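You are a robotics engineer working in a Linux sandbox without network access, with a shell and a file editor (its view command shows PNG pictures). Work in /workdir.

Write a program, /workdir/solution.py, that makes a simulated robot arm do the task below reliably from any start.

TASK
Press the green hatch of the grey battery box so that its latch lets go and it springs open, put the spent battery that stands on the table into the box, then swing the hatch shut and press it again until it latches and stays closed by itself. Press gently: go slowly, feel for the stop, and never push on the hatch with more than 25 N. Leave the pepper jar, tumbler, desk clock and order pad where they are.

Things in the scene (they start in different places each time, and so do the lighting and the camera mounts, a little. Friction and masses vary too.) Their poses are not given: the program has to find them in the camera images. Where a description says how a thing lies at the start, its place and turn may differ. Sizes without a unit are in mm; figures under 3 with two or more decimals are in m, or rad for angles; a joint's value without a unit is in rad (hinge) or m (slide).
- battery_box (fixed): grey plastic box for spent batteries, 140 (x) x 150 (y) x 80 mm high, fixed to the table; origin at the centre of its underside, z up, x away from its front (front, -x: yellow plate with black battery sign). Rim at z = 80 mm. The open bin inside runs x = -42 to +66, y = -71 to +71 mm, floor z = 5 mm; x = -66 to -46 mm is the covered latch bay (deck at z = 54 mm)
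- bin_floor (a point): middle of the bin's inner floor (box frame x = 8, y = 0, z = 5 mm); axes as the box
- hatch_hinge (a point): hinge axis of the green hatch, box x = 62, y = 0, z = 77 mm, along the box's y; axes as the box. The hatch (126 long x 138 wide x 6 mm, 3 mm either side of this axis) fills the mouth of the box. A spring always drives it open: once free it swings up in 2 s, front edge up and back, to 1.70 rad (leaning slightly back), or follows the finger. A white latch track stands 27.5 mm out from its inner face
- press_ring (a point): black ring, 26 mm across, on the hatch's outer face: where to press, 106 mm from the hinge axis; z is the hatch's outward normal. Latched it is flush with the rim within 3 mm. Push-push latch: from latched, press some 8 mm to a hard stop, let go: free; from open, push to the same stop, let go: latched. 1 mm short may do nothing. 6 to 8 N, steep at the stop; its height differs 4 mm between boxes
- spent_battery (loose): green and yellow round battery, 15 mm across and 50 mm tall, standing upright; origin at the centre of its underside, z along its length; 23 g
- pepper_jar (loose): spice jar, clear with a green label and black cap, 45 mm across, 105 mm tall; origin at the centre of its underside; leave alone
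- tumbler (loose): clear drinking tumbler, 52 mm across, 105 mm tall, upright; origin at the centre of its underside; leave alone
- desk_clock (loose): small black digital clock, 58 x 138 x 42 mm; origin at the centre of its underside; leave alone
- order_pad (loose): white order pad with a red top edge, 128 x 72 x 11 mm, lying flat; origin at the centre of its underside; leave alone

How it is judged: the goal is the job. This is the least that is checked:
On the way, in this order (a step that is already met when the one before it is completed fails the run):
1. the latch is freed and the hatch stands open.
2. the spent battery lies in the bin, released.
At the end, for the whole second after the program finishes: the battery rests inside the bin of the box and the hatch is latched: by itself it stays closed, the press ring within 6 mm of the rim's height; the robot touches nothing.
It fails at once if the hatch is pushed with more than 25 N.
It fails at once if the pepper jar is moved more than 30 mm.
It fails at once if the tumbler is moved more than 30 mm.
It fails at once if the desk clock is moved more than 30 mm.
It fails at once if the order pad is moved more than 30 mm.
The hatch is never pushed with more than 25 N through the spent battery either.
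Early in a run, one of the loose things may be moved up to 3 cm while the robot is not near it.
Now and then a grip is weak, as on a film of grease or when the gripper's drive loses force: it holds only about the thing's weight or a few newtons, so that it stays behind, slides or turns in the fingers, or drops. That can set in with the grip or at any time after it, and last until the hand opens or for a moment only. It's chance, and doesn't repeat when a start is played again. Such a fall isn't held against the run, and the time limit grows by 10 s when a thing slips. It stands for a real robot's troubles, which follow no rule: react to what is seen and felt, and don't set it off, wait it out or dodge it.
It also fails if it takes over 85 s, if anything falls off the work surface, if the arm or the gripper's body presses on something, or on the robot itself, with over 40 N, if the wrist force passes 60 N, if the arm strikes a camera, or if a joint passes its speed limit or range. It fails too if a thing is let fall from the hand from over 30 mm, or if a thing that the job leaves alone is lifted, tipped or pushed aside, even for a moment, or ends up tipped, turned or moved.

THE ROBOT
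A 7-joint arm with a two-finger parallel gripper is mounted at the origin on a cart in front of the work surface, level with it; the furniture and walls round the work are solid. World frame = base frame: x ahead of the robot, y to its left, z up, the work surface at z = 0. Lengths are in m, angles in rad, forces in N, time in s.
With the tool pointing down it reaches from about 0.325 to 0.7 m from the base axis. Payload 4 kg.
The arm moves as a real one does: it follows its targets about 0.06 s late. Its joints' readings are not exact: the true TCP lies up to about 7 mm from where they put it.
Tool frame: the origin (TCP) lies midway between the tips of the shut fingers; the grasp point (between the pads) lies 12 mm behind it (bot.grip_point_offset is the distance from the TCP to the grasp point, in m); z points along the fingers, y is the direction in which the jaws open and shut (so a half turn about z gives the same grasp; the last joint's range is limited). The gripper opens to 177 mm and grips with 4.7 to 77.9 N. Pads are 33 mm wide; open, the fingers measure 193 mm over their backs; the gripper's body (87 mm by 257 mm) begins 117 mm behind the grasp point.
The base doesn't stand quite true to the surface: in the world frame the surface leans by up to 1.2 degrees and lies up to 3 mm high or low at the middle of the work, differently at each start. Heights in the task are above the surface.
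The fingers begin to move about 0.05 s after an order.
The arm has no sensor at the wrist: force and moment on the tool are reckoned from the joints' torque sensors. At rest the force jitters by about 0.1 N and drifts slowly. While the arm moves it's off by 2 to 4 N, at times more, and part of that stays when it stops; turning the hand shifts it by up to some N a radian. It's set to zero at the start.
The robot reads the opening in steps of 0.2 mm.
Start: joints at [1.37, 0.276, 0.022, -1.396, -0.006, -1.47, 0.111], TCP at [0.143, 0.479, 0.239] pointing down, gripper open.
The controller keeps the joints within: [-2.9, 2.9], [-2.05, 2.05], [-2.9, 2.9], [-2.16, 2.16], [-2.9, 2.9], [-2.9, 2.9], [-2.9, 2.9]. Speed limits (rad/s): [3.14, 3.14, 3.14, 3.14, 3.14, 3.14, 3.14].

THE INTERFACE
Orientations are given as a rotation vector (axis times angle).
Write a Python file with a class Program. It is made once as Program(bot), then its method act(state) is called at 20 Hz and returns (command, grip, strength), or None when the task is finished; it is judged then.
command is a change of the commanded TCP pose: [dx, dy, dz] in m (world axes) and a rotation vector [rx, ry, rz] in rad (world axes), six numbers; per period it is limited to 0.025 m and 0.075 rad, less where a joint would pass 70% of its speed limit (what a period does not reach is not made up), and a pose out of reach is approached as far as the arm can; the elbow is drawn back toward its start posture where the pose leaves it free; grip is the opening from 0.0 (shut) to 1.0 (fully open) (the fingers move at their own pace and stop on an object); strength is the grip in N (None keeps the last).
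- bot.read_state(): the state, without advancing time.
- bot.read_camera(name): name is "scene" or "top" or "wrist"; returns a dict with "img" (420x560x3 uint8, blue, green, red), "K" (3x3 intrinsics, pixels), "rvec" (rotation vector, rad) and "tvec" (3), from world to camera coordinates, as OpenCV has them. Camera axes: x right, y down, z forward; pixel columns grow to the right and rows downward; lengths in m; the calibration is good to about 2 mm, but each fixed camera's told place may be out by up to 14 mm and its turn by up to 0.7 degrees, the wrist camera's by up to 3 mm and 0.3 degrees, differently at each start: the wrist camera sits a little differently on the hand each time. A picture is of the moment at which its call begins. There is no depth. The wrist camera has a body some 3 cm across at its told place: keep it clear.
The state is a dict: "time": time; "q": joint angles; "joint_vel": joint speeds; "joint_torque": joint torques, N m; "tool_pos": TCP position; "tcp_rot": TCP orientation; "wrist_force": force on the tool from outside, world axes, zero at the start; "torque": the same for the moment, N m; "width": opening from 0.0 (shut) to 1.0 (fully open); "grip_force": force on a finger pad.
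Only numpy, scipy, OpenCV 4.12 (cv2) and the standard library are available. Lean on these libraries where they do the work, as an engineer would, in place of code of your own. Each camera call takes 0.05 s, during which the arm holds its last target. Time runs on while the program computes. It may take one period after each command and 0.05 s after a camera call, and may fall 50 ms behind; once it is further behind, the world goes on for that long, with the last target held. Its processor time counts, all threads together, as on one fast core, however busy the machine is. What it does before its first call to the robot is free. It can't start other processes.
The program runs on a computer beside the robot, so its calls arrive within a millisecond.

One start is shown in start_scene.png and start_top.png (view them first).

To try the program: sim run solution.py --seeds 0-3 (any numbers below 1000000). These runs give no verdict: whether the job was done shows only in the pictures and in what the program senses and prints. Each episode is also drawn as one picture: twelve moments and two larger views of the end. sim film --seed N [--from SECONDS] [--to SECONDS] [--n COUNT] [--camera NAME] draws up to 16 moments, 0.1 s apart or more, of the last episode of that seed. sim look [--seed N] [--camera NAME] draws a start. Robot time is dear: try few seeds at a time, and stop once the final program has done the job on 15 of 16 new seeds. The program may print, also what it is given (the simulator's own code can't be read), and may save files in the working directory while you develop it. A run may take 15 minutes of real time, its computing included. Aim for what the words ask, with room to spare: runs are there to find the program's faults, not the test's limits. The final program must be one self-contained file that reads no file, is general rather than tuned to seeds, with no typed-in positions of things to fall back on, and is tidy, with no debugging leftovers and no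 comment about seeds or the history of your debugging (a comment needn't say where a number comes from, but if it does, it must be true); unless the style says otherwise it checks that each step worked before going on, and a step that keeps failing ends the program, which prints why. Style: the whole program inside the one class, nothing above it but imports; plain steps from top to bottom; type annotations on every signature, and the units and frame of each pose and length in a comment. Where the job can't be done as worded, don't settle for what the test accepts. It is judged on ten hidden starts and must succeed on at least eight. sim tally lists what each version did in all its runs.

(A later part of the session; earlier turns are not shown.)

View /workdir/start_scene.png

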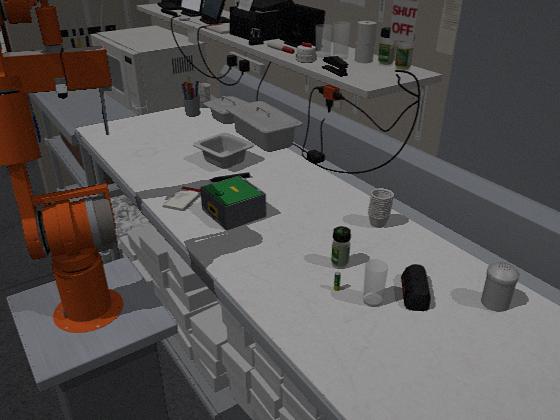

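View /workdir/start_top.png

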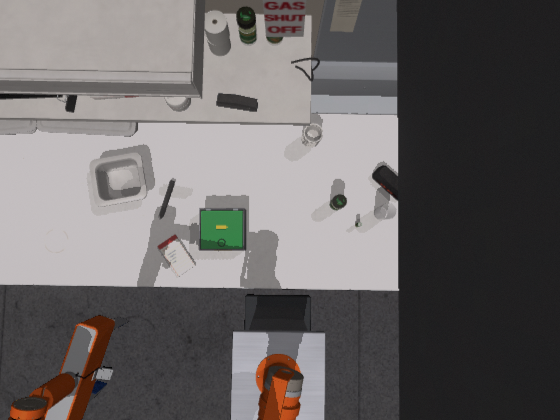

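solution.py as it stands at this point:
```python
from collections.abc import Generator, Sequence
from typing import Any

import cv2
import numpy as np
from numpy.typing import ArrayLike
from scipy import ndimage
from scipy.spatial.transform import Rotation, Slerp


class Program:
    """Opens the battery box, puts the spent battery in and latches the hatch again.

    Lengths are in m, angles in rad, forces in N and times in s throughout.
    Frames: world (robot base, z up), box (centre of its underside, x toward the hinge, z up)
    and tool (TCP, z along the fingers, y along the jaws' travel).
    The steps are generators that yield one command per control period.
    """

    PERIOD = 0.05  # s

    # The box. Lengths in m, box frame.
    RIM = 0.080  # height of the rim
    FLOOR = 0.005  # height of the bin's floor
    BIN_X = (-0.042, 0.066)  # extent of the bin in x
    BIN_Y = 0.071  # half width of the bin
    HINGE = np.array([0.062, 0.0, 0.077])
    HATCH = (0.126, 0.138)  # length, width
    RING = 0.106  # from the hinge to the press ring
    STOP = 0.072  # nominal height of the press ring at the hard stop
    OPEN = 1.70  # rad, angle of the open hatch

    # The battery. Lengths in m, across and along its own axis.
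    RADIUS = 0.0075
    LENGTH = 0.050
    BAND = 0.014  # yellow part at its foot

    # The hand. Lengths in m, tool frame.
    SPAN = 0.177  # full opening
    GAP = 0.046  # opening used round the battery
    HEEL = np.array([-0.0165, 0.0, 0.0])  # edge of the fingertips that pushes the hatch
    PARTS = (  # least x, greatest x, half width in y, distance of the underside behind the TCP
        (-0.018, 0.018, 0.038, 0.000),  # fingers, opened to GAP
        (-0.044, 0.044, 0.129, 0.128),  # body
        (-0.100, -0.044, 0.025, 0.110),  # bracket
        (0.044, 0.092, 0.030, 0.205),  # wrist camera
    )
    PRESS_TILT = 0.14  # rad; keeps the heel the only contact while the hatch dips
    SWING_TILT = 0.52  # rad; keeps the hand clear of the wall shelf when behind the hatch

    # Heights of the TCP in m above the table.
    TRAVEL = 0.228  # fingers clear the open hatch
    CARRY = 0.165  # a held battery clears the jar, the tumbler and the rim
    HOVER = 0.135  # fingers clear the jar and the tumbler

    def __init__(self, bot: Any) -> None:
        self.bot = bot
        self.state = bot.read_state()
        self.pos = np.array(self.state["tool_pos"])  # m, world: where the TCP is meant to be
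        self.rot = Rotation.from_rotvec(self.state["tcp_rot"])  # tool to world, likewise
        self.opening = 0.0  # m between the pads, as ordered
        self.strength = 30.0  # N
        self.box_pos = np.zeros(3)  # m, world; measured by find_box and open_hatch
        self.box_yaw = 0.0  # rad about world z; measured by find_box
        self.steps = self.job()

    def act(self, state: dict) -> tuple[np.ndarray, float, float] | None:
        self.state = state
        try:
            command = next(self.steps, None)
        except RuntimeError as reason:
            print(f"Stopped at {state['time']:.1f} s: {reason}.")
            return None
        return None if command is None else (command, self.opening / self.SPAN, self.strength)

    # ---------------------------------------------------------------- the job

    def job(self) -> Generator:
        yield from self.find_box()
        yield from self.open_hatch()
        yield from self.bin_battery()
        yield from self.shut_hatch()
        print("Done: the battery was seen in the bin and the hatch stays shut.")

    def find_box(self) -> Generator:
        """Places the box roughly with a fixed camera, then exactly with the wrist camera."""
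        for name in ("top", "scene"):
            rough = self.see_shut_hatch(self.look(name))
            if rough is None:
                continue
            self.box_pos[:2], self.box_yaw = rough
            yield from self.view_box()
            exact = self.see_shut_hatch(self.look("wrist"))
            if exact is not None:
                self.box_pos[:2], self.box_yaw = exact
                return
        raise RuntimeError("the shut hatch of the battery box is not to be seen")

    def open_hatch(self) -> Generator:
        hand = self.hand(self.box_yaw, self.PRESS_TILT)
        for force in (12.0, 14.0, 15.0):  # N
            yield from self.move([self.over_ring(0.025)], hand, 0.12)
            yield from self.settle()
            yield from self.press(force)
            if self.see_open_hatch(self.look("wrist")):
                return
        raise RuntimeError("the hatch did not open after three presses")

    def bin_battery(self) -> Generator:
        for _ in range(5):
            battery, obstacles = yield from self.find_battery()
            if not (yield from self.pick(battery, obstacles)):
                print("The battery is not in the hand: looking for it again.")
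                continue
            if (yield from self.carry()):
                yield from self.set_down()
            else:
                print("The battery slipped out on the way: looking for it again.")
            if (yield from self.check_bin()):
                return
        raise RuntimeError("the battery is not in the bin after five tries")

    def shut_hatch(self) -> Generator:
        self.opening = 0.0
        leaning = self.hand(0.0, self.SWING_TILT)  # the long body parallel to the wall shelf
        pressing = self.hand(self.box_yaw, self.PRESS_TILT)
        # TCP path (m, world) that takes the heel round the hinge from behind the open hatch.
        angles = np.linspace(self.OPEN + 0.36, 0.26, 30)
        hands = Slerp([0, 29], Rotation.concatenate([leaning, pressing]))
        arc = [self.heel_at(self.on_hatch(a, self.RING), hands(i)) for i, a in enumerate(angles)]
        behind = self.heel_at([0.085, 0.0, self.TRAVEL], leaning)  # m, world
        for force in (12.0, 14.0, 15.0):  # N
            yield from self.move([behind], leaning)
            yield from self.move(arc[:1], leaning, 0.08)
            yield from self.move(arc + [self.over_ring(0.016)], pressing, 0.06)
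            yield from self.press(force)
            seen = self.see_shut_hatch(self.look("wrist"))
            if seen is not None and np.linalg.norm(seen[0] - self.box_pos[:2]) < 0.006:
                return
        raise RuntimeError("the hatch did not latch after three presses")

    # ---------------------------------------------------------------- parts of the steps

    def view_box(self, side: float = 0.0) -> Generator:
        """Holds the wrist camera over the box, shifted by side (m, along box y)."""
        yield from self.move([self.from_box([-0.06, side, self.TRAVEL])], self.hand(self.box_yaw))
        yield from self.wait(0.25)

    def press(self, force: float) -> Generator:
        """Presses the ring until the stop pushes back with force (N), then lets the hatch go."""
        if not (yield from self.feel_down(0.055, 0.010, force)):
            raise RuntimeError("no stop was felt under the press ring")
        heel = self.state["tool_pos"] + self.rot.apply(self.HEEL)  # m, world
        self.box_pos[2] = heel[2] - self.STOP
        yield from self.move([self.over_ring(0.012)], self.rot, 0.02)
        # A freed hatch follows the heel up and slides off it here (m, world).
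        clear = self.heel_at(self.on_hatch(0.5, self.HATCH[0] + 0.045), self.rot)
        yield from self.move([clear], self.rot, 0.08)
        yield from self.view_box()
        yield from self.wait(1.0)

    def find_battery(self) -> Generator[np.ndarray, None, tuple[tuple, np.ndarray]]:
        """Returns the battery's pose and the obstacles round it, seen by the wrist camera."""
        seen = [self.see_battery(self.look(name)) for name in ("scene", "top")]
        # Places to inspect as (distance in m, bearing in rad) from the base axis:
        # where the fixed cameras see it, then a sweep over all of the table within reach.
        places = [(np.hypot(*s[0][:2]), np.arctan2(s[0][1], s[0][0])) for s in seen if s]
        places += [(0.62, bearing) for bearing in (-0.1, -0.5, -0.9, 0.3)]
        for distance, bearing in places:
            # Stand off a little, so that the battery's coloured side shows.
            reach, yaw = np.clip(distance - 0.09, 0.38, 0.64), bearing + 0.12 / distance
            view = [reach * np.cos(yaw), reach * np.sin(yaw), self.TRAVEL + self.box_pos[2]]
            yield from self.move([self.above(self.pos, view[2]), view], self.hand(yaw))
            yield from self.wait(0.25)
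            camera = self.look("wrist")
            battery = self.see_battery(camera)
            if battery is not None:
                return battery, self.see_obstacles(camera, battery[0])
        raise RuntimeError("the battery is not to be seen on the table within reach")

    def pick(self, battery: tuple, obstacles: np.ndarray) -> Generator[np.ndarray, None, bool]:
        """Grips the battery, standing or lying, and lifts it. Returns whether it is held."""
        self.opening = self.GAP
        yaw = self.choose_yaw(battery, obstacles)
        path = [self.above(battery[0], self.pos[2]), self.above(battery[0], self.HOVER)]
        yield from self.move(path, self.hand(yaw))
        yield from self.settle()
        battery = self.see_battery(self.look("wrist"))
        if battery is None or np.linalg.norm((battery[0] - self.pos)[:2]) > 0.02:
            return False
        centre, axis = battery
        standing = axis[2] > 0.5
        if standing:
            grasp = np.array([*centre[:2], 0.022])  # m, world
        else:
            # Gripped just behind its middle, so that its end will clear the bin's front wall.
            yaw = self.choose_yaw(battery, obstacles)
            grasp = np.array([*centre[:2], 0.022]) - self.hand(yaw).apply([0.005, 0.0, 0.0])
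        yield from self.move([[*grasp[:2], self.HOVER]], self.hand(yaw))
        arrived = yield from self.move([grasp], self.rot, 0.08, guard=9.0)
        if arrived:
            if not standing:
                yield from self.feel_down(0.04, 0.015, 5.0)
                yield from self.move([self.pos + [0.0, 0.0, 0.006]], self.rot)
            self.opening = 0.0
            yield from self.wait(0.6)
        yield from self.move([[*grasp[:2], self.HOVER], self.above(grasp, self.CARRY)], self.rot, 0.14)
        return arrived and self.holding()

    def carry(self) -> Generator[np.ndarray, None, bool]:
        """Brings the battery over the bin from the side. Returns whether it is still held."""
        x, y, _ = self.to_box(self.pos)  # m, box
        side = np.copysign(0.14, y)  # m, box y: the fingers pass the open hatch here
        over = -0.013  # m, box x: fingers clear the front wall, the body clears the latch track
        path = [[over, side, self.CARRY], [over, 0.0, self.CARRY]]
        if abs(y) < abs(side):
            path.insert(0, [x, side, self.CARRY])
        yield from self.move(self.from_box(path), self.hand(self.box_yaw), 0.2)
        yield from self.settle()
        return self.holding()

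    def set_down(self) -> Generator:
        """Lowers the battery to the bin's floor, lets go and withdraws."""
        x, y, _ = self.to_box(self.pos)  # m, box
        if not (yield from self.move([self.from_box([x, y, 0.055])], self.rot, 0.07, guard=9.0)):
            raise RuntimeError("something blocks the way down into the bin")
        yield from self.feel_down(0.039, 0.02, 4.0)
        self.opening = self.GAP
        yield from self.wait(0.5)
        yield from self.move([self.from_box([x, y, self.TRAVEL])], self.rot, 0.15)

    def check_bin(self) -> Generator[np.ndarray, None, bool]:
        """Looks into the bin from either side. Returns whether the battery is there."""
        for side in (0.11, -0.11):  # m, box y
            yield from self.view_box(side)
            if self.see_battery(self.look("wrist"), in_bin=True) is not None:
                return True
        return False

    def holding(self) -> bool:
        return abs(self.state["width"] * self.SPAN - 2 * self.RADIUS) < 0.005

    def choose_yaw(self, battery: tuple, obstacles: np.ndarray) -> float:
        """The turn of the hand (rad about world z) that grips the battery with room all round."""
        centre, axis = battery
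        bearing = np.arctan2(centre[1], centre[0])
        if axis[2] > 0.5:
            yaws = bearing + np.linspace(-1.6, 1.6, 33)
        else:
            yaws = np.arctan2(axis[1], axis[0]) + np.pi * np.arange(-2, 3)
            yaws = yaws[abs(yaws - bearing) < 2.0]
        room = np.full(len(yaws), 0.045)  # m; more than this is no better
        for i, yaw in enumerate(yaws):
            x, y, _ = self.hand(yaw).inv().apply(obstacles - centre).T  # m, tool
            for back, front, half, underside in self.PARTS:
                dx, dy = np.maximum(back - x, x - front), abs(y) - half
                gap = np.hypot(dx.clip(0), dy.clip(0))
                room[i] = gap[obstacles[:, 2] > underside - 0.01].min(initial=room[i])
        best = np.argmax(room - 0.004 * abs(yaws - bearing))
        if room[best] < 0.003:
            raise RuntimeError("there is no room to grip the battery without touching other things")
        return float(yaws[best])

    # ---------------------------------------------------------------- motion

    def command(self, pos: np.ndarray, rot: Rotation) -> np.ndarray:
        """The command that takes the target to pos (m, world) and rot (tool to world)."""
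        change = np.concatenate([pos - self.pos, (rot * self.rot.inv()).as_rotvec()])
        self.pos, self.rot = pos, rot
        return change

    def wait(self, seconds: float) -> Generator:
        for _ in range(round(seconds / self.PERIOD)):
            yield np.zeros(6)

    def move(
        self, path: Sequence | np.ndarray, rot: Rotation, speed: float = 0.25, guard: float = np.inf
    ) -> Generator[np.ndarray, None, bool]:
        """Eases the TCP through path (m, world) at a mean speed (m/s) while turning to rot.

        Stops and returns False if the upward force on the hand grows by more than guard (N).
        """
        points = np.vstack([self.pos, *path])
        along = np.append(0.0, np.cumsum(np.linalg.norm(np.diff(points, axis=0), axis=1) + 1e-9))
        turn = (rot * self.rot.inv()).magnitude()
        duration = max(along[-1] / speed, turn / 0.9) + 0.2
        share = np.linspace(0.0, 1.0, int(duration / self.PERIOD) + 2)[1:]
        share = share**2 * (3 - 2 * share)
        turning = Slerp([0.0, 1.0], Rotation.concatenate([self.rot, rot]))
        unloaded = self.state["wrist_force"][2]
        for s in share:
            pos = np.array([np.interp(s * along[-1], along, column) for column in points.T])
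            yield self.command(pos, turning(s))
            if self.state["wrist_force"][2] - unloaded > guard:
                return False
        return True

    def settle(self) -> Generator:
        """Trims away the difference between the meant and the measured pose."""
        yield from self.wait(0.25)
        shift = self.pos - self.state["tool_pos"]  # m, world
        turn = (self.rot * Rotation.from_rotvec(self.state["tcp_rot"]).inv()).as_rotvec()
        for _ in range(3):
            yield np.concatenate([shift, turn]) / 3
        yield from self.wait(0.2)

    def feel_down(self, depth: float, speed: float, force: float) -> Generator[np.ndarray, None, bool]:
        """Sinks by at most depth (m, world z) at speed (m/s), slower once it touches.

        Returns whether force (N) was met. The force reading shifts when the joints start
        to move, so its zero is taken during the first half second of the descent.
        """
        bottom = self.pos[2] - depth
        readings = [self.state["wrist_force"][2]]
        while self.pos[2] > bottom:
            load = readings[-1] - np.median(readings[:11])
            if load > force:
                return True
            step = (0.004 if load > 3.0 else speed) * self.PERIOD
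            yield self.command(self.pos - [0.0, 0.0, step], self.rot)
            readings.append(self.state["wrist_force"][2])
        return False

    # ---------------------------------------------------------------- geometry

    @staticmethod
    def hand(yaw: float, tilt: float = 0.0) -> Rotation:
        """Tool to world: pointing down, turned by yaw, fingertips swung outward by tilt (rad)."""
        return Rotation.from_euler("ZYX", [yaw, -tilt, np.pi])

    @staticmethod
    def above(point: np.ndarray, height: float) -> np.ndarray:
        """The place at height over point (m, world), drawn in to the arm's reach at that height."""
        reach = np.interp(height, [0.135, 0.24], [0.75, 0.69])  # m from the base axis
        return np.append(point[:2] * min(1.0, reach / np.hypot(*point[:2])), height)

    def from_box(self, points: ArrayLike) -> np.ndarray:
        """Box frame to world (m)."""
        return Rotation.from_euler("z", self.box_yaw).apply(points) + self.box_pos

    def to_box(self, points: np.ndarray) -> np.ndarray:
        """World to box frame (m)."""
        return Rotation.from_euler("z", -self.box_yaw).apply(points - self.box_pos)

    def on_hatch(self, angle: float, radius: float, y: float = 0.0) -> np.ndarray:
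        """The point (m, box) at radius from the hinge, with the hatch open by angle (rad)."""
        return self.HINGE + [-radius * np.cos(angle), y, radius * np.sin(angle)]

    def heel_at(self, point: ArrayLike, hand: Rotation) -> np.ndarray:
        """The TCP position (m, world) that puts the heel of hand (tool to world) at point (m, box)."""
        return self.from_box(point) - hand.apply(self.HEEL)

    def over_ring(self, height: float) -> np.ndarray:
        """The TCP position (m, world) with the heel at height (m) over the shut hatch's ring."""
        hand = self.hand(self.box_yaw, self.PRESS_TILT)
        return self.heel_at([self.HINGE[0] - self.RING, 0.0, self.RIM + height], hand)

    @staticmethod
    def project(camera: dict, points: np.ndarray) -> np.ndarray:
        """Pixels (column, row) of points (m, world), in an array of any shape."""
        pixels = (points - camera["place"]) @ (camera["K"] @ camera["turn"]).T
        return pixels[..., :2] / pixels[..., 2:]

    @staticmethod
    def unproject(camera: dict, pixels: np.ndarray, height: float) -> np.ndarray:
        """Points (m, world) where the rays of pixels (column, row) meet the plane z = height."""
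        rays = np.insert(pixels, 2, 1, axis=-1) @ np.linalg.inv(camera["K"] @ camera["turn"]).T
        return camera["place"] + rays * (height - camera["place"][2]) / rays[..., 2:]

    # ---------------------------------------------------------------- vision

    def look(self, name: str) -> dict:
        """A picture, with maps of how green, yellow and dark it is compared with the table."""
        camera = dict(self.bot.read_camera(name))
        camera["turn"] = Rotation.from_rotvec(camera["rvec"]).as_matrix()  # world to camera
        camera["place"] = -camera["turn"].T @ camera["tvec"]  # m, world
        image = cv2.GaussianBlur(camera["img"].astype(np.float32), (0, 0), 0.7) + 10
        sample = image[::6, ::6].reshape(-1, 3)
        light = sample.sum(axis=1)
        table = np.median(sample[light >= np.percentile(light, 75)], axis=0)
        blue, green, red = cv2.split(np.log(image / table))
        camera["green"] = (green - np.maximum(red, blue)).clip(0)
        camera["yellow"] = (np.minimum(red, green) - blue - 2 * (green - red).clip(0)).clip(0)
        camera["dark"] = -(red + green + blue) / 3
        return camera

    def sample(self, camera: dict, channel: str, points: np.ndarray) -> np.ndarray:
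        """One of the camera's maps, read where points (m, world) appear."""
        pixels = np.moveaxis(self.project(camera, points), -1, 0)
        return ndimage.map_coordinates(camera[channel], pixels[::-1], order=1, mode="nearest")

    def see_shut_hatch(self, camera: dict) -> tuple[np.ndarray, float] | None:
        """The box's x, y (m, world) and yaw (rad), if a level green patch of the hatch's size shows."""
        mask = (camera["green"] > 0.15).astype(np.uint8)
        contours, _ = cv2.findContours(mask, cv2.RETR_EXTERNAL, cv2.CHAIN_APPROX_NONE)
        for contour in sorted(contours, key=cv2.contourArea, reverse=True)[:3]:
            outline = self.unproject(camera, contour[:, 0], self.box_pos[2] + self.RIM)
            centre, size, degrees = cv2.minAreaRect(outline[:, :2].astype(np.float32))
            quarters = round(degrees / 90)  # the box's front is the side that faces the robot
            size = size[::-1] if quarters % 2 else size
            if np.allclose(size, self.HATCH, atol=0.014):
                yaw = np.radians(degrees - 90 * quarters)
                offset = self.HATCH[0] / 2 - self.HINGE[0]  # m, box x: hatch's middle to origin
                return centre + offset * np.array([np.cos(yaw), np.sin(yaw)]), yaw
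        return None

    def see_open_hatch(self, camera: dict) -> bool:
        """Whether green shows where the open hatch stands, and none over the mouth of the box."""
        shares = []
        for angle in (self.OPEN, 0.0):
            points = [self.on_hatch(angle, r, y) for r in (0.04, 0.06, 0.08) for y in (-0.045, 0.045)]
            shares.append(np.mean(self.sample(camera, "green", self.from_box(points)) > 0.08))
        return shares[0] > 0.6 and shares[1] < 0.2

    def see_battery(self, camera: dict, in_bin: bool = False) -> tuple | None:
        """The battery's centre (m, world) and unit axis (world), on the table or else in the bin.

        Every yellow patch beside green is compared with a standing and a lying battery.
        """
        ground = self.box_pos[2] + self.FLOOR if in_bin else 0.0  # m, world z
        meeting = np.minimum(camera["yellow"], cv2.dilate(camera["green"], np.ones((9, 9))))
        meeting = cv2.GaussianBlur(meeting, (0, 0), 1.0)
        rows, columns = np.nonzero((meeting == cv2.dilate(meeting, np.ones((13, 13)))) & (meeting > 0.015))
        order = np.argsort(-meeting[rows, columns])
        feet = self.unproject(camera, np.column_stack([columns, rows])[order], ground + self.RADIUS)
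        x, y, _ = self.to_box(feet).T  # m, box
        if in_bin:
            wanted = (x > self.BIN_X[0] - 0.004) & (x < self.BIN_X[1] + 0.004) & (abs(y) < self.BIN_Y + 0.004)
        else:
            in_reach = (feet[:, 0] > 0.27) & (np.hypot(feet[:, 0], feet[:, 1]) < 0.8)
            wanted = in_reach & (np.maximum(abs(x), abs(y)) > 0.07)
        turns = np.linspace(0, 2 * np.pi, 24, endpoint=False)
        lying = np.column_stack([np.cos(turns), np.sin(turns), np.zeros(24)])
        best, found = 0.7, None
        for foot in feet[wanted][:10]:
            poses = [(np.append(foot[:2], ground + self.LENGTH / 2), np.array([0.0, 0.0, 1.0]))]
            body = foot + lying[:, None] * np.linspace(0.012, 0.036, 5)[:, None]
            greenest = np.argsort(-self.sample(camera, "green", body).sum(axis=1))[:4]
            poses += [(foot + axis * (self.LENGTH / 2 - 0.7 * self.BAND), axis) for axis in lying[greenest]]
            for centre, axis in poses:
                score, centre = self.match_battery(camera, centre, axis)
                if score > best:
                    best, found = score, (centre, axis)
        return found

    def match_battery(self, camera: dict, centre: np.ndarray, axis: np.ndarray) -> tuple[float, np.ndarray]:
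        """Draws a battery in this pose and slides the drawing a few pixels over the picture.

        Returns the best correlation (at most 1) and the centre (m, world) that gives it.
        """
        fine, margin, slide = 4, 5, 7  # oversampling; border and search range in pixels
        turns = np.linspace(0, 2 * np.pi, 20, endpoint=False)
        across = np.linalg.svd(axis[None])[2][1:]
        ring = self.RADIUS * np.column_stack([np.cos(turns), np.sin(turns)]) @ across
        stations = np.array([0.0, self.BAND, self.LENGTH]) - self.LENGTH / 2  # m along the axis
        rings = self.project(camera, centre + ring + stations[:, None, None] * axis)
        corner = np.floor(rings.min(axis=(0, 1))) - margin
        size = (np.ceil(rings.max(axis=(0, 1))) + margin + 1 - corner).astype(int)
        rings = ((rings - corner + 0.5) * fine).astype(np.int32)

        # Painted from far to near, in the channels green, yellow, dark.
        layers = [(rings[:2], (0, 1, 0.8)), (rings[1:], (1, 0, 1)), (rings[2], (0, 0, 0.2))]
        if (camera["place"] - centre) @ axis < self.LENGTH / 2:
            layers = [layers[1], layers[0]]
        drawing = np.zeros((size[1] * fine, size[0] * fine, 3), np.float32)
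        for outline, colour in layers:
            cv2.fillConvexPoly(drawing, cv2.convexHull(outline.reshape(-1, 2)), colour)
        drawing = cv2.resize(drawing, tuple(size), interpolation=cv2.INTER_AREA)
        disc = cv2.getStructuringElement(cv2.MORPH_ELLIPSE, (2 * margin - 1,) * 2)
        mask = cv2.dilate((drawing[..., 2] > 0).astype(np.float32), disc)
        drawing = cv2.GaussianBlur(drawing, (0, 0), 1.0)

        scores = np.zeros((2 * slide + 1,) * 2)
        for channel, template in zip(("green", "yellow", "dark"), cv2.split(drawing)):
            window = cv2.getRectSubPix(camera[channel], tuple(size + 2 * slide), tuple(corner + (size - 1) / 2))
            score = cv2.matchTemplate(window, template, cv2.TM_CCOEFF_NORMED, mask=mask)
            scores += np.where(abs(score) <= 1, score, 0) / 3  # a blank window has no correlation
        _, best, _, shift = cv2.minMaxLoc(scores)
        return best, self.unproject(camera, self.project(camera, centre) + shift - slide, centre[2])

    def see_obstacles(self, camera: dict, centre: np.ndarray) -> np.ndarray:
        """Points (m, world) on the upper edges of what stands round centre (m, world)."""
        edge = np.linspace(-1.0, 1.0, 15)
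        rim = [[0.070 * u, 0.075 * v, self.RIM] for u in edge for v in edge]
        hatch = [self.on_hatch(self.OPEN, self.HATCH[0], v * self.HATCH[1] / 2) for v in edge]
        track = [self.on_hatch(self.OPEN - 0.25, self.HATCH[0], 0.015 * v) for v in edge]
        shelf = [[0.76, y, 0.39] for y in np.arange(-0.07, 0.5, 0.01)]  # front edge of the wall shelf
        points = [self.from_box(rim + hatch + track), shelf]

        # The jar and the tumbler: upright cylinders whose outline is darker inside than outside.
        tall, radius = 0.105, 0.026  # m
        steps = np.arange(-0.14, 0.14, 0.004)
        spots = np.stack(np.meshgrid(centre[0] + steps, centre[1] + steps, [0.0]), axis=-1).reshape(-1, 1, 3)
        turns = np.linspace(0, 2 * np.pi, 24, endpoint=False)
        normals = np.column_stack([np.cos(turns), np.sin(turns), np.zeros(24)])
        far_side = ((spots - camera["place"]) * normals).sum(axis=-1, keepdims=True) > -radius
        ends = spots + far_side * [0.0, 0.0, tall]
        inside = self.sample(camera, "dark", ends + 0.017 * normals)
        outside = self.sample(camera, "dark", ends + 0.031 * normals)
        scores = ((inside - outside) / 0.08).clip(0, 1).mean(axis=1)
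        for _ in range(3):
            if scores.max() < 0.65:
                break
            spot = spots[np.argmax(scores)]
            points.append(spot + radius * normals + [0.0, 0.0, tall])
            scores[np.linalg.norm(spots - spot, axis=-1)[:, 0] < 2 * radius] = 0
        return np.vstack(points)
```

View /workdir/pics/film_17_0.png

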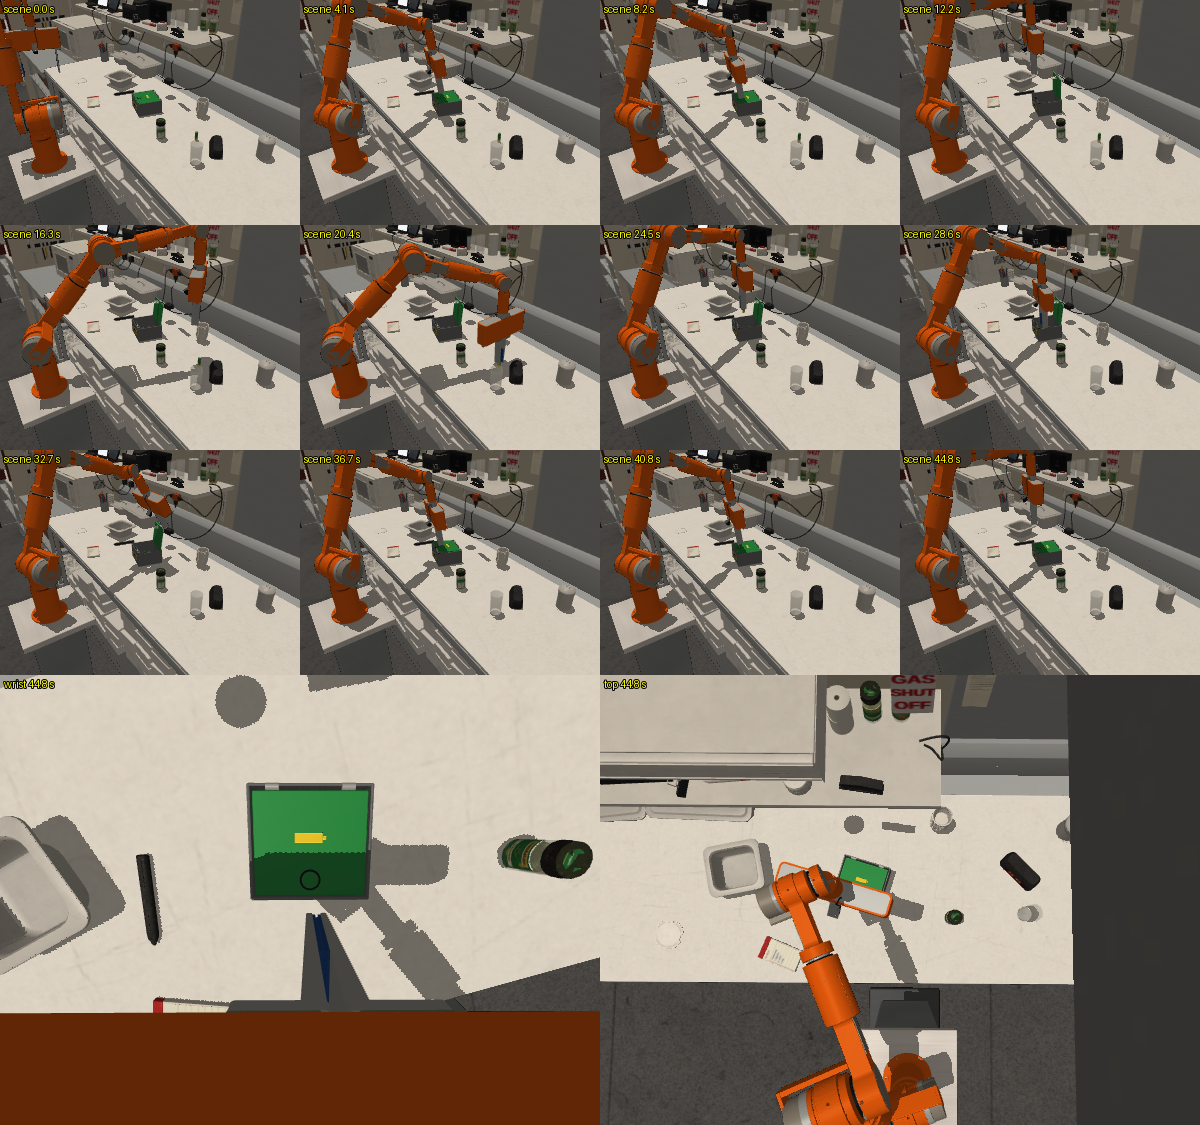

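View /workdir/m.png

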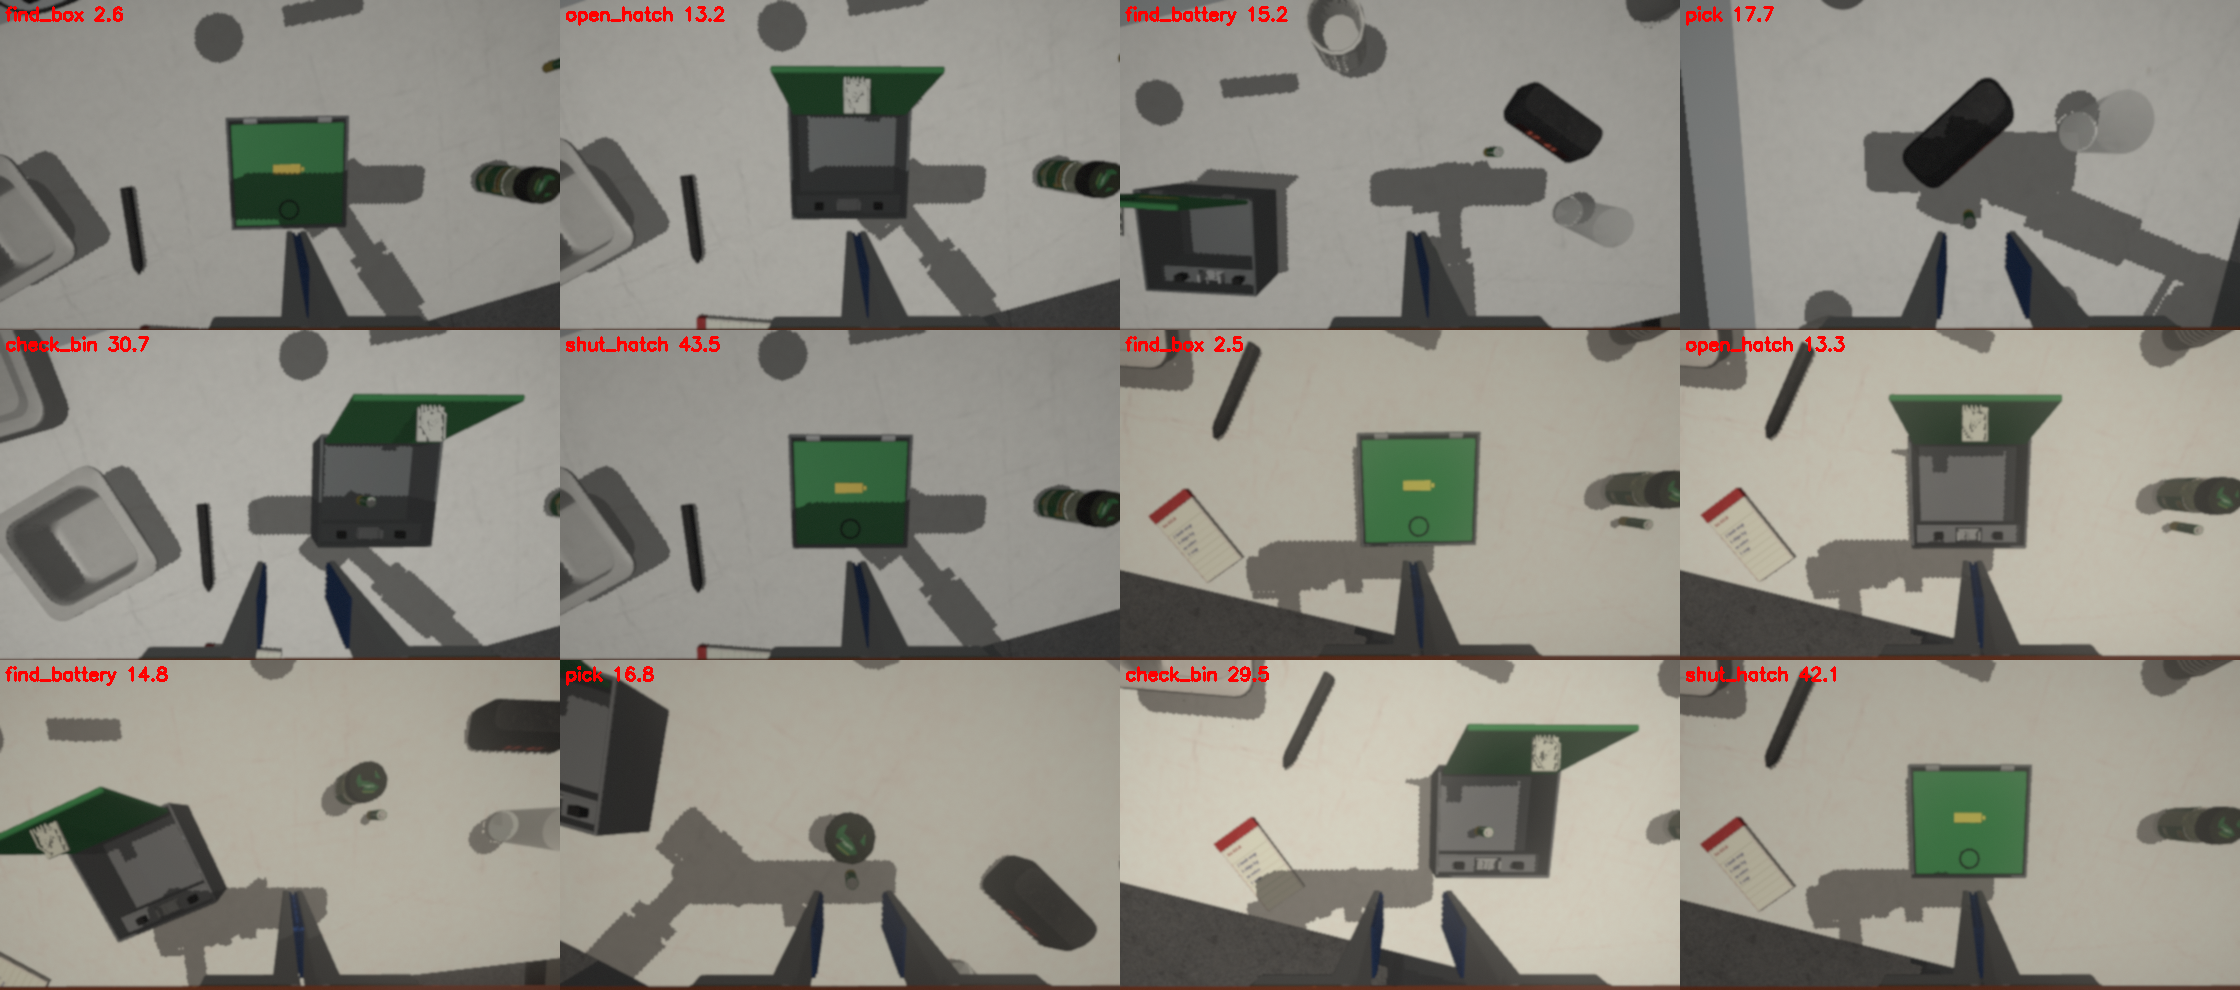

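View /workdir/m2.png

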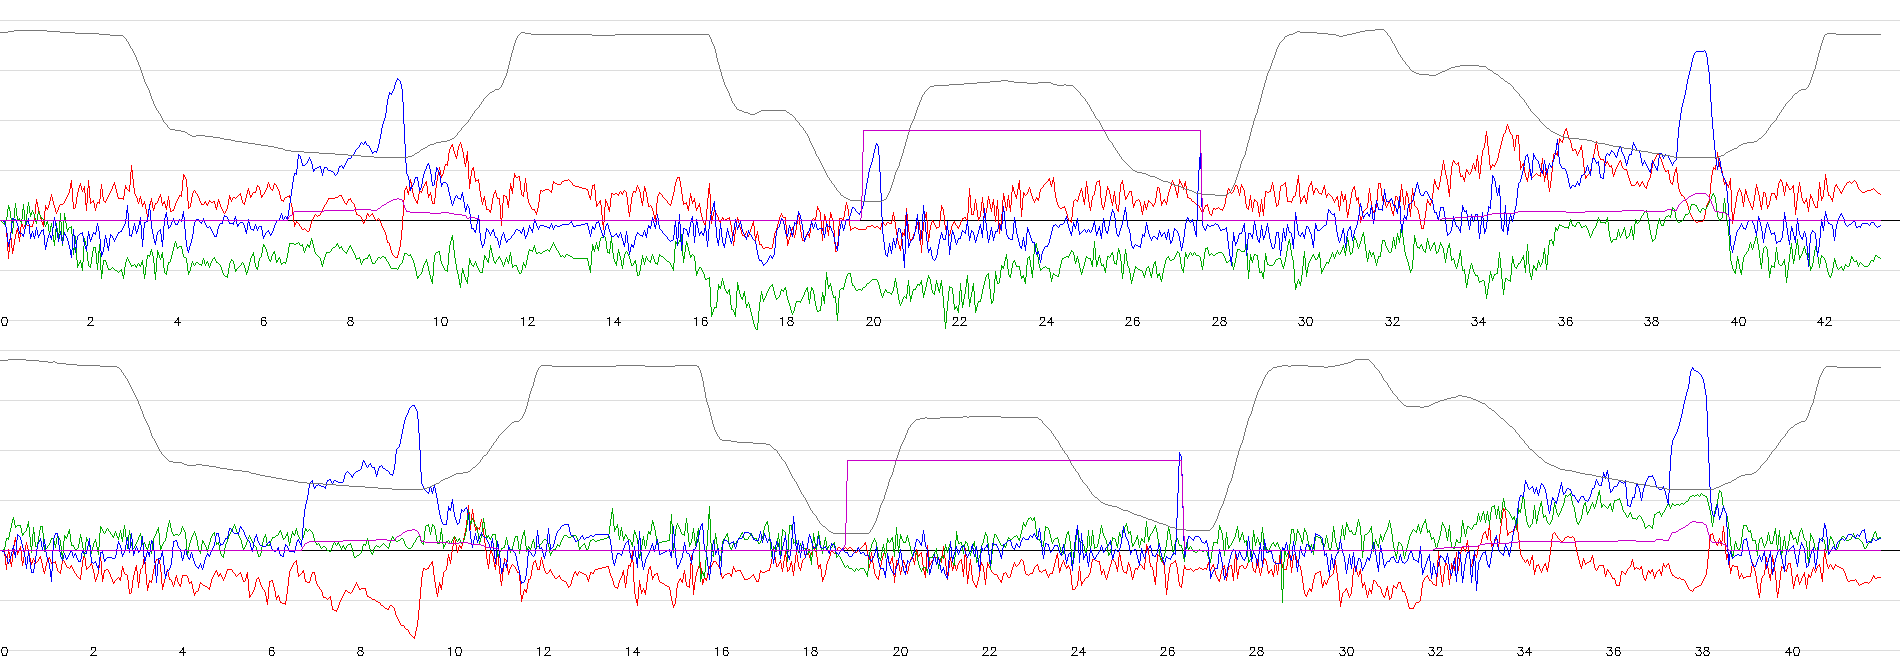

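```bash
cd /workdir; cat > ed.py <<'E'
s=open('solution.py').read()
def R(a,b):
    global s
    assert s.count(a)==1,(s.count(a),a)
    s=s.replace(a,b)
def B(a,z,b):
    global s
    i=s.index(a);j=s.index(z,i) if z else len(s);s=s[:i]+b+s[j:]
def W(): open('solution.py','w').write(s)
E
python3 - <<'E'
from ed import *
R("""        for force in (12.0, 14.0, 15.0):  # N
            yield from self.move([behind]""","""        for force in (7.0, 9.0, 10.0):  # N, on top of the spring that already loads the heel
            yield from self.move([behind]""")
R("score, centre = self.match_battery(camera, centre, axis)","score, centre = self.match_battery(camera, centre, axis, channels)")
R("        best, found = 0.7, None\n",'''        # Against the dark bin only the colours tell.
        channels = ("green", "yellow") if in_bin else ("green", "yellow", "dark")
        best, found = 0.7, None
''')
R("    def match_battery(self, camera: dict, centre: np.ndarray, axis: np.ndarray) -> tuple[float, np.ndarray]:","""    def match_battery(
        self, camera: dict, centre: np.ndarray, axis: np.ndarray, channels: tuple[str, ...]
    ) -> tuple[float, np.ndarray]:""")
R('zip(("green", "yellow", "dark"), cv2','zip(channels, cv2')
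R("tuple[tuple, np.ndarray]]:\n        \"\"\"Returns","tuple[tuple, tuple]]:\n        \"\"\"Returns")
R("def pick(self, battery: tuple, obstacles: np.ndarray)","def pick(self, battery: tuple, obstacles: tuple)")
R("def choose_yaw(self, battery: tuple, obstacles: np.ndarray)","def choose_yaw(self, battery: tuple, obstacles: tuple)")
R("self.see_obstacles(camera, battery[0])",'self.see_obstacles(camera, self.look("scene"), battery[0])')
B("        room = np.full(len(yaws)","    # ---------------------------------------------------------------- motion",'''        solid, dark = (np.array([self.room(points, centre, yaw) for yaw in yaws]) for points in obstacles)
        merit = solid + 0.4 * dark.clip(max=0.02) - 0.003 * abs(yaws - bearing)
        if solid.max() < 0.002:
            raise RuntimeError("there is no room to grip the battery without touching other things")
        return float(yaws[np.argmax(np.where(solid < 0.002, -np.inf, merit))])

    def room(self, points: np.ndarray, centre: np.ndarray, yaw: float) -> float:
        """Clearance (m, up to 0.04) of points from a hand that grips at centre (both m, world)."""
        x, y, _ = self.hand(yaw).as_matrix().T @ (points - centre).T  # m, tool
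        least = 0.04
        for back, front, half, underside in self.PARTS:
            gaps = np.hypot(np.maximum(back - x, x - front).clip(0), (abs(y) - half).clip(0))
            least = gaps[points[:, 2] > underside - 0.01].min(initial=least)
        return least

''')
B("    def see_obstacles",None,'''    def see_obstacles(self, wrist: dict, scene: dict, centre: np.ndarray) -> tuple[np.ndarray, np.ndarray]:
        """What stands round centre (m, world), as two sets of points (m, world).

        The first are the upper edges of solid things; the second are dark patches,
        which may be the clock or a mere shadow.
        """
        edge = np.linspace(-1.0, 1.0, 15)
        rim = [[0.070 * u, 0.075 * v, self.RIM] for u in edge for v in edge]
        hatch = [self.on_hatch(self.OPEN, self.HATCH[0], v * self.HATCH[1] / 2) for v in edge]
        track = [self.on_hatch(self.OPEN - 0.25, self.HATCH[0], 0.015 * v) for v in edge]
        shelf = [[0.76, y, 0.39] for y in np.arange(-0.07, 0.5, 0.01)]  # front edge of the wall shelf
        solid = [self.from_box(rim + hatch + track), shelf]

        # The jar and the tumbler: upright cylinders whose outline is darker inside than outside.
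        tall, radius = 0.105, 0.026  # m
        steps = np.arange(-0.14, 0.14, 0.004)
        spots = np.stack(np.meshgrid(centre[0] + steps, centre[1] + steps, [0.0]), axis=-1)  # m, world
        turns = np.linspace(0, 2 * np.pi, 24, endpoint=False)
        normals = np.column_stack([np.cos(turns), np.sin(turns), np.zeros(24)])
        fits = []
        for camera in (wrist, scene):
            far_side = ((spots - camera["place"]) * normals).sum(axis=-1, keepdims=True) > -radius
            ends = spots + far_side * [0.0, 0.0, tall]
            inside, outside = (self.sample(camera, "dark", ends + r * normals) for r in (0.017, 0.031))
            fits.append(((inside - outside) / 0.08).clip(0, 1).mean(axis=-1))
        # The scene camera is less exact, but its side view tells them from shadows.
        scores = ndimage.gaussian_filter(fits[0], 0.6) * (ndimage.maximum_filter(fits[1], 15) > 0.65)
        for _ in range(4):
            if scores.max() < 0.62:
                break
            spot = spots[np.unravel_index(np.argmax(scores), scores.shape)]
            solid.append(spot + radius * normals + [0.0, 0.0, tall])
            scores[np.linalg.norm(spots - spot, axis=-1)[..., 0] < 2 * radius] = 0

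        low = spots.reshape(-1, 3) + [0.0, 0.0, 0.04]  # m, world, at the height of the clock
        apart = np.linalg.norm((low - centre)[:, :2], axis=1) > self.LENGTH / 2
        return np.vstack(solid), low[apart & (self.sample(wrist, "dark", low) > 0.7)]
''')
W()
E
sed -i 's/t=o\[o\[:,2\]==.105\]/t=o[0][o[0][:,2]==.105]/' hooks.txt
cat solution.py hooks.txt > dev.py; sim run dev.py --seeds 2-4;  sim run dev.py --seeds 7-8; sim run dev.py --seeds 11
```

```text
seed 2: ran (39.95 s, 0.7 s of it while the program computed)
  peaks (forces smoothed over 0.04 s; joint_speed as a share of its limit): {'wrist_N': 16.7, 'joint_speed': 0.34}
  printed:
    9.3 feel True [0.4756 0.0834 0.0729] [-5.1 -1.6 13.8] box [0.502  0.0769 0.    ]
    13.7 bat scene  0.85 [ 0.7115 -0.1159  0.025 ] [0. 0. 1.]
    13.7 bat top  0.65
    15.2 bat wrist  0.86 [ 0.7189 -0.1263  0.025 ] [0. 0. 1.]
    15.2 yaw 0.33 [ 0.8269 -0.0943]
    17.1 bat wrist  0.87 [ 0.7183 -0.1282  0.025 ] [0. 0. 1.]
    26.9 feel True [0.4895 0.0789 0.0293] [-2.5 -2.3 10.4] box [ 0.502   0.0769 -0.0014]
    29.9 bat wrist {'in_bin': True} 0.62
    31.3 bat wrist {'in_bin': True} 0.56
    31.3 bat scene  0.58
    31.3 bat top  0.57
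    32.5 bat wrist  0.46
    34.0 bat wrist  0.47
    35.4 bat wrist  0.5
    38.4 bat wrist  0.57
    Stopped at 38.4 s: the battery is not to be seen on the table within reach.
    d/r0.03472.pkl
seed 3: ran (39.97 s, 0.52 s of it while the program computed)
  peaks (forces smoothed over 0.04 s; joint_speed as a share of its limit): {'wrist_N': 13.37, 'joint_speed': 0.43}
  printed:
    10.2 feel True [ 0.5149 -0.0269  0.0703] [-3.5 -1.  10.5] box [ 0.542  -0.0251  0.    ]
    14.4 bat scene  0.88 [ 0.6603 -0.2379  0.025 ] [0. 0. 1.]
    14.4 bat top  0.87 [ 0.6697 -0.2502  0.025 ] [0. 0. 1.]
    15.8 bat wrist  0.88 [ 0.6752 -0.2311  0.025 ] [0. 0. 1.]
    15.8 yaw -0.43 [ 0.5352 -0.1151]
    17.6 bat wrist  0.85 [ 0.6736 -0.2314  0.025 ] [0. 0. 1.]
    26.9 feel True [ 0.5293 -0.0253  0.0253] [ 0.2 -2.3  6.6] box [ 0.542  -0.0251 -0.004 ]
    29.9 bat wrist {'in_bin': True} 0.62
    31.3 bat wrist {'in_bin': True} 0.6
    31.3 bat scene  0.56
    31.3 bat top  0.38
    32.8 bat wrist  0.57
    34.2 bat wrist  0.52
    35.6 bat wrist  0.5
    38.5 bat wrist  0.46
    Stopped at 38.5 s: the battery is not to be seen on the table within reach.
    d/r0.01467.pkl
seed 4: ran (40.0 s, 1.2 s of it while the program computed)
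  peaks (forces smoothed over 0.04 s; joint_speed as a share of its limit): {'wrist_N': 16.28, 'joint_speed': 0.52}
  printed:
    9.1 feel True [0.514  0.0371 0.0786] [-1.4  2.3 13. ] box [0.5407 0.0305 0.    ]
    13.4 bat scene  0.8 [ 0.6229 -0.1797  0.0075] [0.7071 0.7071 0.    ]
    13.4 bat top  0.77 [ 0.6107 -0.1927  0.025 ] [0. 0. 1.]
    14.6 bat wrist  0.85 [ 0.6296 -0.1931  0.025 ] [0. 0. 1.]
    14.6 yaw 1.0 [ 0.6616 -0.1331] [ 0.5576 -0.3331]
    16.9 bat wrist  0.77 [ 0.6284 -0.1943  0.025 ] [0. 0. 1.]
    26.7 feel True [0.5284 0.0321 0.0266] [0.5 5.3 4.4] box [0.5407 0.0305 0.0043]
    29.7 bat wrist {'in_bin': True} 0.51
    31.2 bat wrist {'in_bin': True} 0.51
    31.2 bat scene  0.58
    31.2 bat top  0.56
    32.5 bat wrist  0.54
    34.0 bat wrist  0.53
    35.5 bat wrist  0.49
    38.5 bat wrist  0.5
    Stopped at 38.5 s: the battery is not to be seen on the table within reach.
    d/r0.03008.pkl
seed 2 drawn, picture: /workdir/pics/film_20_2.png
seed 3 drawn, picture: /workdir/pics/film_20_3.png
seed 4 drawn, picture: /workdir/pics/film_20_4.png
3 run
seed 7: ran (16.92 s, 0.38 s of it while the program computed)
  peaks (forces smoothed over 0.04 s; joint_speed as a share of its limit): {'wrist_N': 14.48, 'joint_speed': 0.27}
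  printed:
    8.6 feel True [0.3748 0.2586 0.076 ] [-3.2 -5.2 13.5] box [0.401  0.2552 0.    ]
    12.8 bat scene  0.88 [ 0.5214 -0.2713  0.025 ] [0. 0. 1.]
    12.8 bat top  0.83 [ 0.535  -0.2716  0.025 ] [0. 0. 1.]
    15.4 bat wrist  0.86 [ 0.5362 -0.267   0.025 ] [0. 0. 1.]
    Stopped at 15.4 s: there is no room to grip the battery without touching other things.
    d/r-0.00407.pkl
seed 8: ran (40.71 s, 0.91 s of it while the program computed)
  peaks (forces smoothed over 0.04 s; joint_speed as a share of its limit): {'wrist_N': 13.13, 'joint_speed': 0.3}
  printed:
    8.3 feel True [0.3667 0.2985 0.0745] [-5.   1.4 11.3] box [0.3936 0.3041 0.    ]
    12.6 bat scene  0.93 [ 0.6283 -0.1503  0.025 ] [0. 0. 1.]
    12.6 bat top  0.75 [ 0.6134 -0.1511  0.025 ] [0. 0. 1.]
    14.8 bat wrist  0.73 [ 0.6182 -0.1403  0.025 ] [0. 0. 1.]
    14.8 yaw -0.22
    16.8 bat wrist  0.78 [ 0.6156 -0.1396  0.025 ] [0. 0. 1.]
    27.2 feel True [0.3803 0.3022 0.0277] [-1.   5.4  7.6] box [0.3936 0.3041 0.0002]
    30.2 bat wrist {'in_bin': True} 0.55
    31.7 bat wrist {'in_bin': True} 0.51
    31.7 bat scene  0.59
    31.7 bat top  0.52
    33.3 bat wrist  0.54
    34.8 bat wrist  0.37
    36.2 bat wrist  0.49
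    39.2 bat wrist  0.49
    Stopped at 39.2 s: the battery is not to be seen on the table within reach.
    d/r0.01630.pkl
seed 7 drawn, picture: /workdir/pics/film_22_7.png
seed 8 drawn, picture: /workdir/pics/film_22_8.png
2 run
seed 11: ran (41.18 s, 0.73 s of it while the program computed)
  peaks (forces smoothed over 0.04 s; joint_speed as a share of its limit): {'wrist_N': 14.17, 'joint_speed': 0.32}
  printed:
    9.6 feel True [0.3893 0.2003 0.0671] [-5.6 -0.4 14.5] box [0.4156 0.1927 0.    ]
    13.9 bat scene  0.87 [ 0.4612 -0.2521  0.025 ] [0. 0. 1.]
    13.9 bat top  0.8 [ 0.465  -0.2433  0.025 ] [0. 0. 1.]
    16.0 bat wrist  0.86 [ 0.4849 -0.2393  0.025 ] [0. 0. 1.]
    16.0 yaw -0.46 [ 0.5929 -0.2153]
    17.9 bat wrist  0.87 [ 0.4835 -0.2392  0.025 ] [0. 0. 1.]
    28.0 feel True [0.4021 0.1981 0.0236] [-1.7  1.7  5.9] box [ 0.4156  0.1927 -0.0072]
    31.0 bat wrist {'in_bin': True} 0.61
    32.4 bat wrist {'in_bin': True} 0.58
    32.4 bat scene  0.64
    32.4 bat top  0.61
    34.0 bat wrist  0.52
    35.5 bat wrist  0.55
    36.9 bat wrist  0.47
    39.8 bat wrist  0.36
    Stopped at 39.8 s: the battery is not to be seen on the table within reach.
    d/r0.01051.pkl
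seed 11 drawn, picture: /workdir/pics/film_23_11.png
1 run
```

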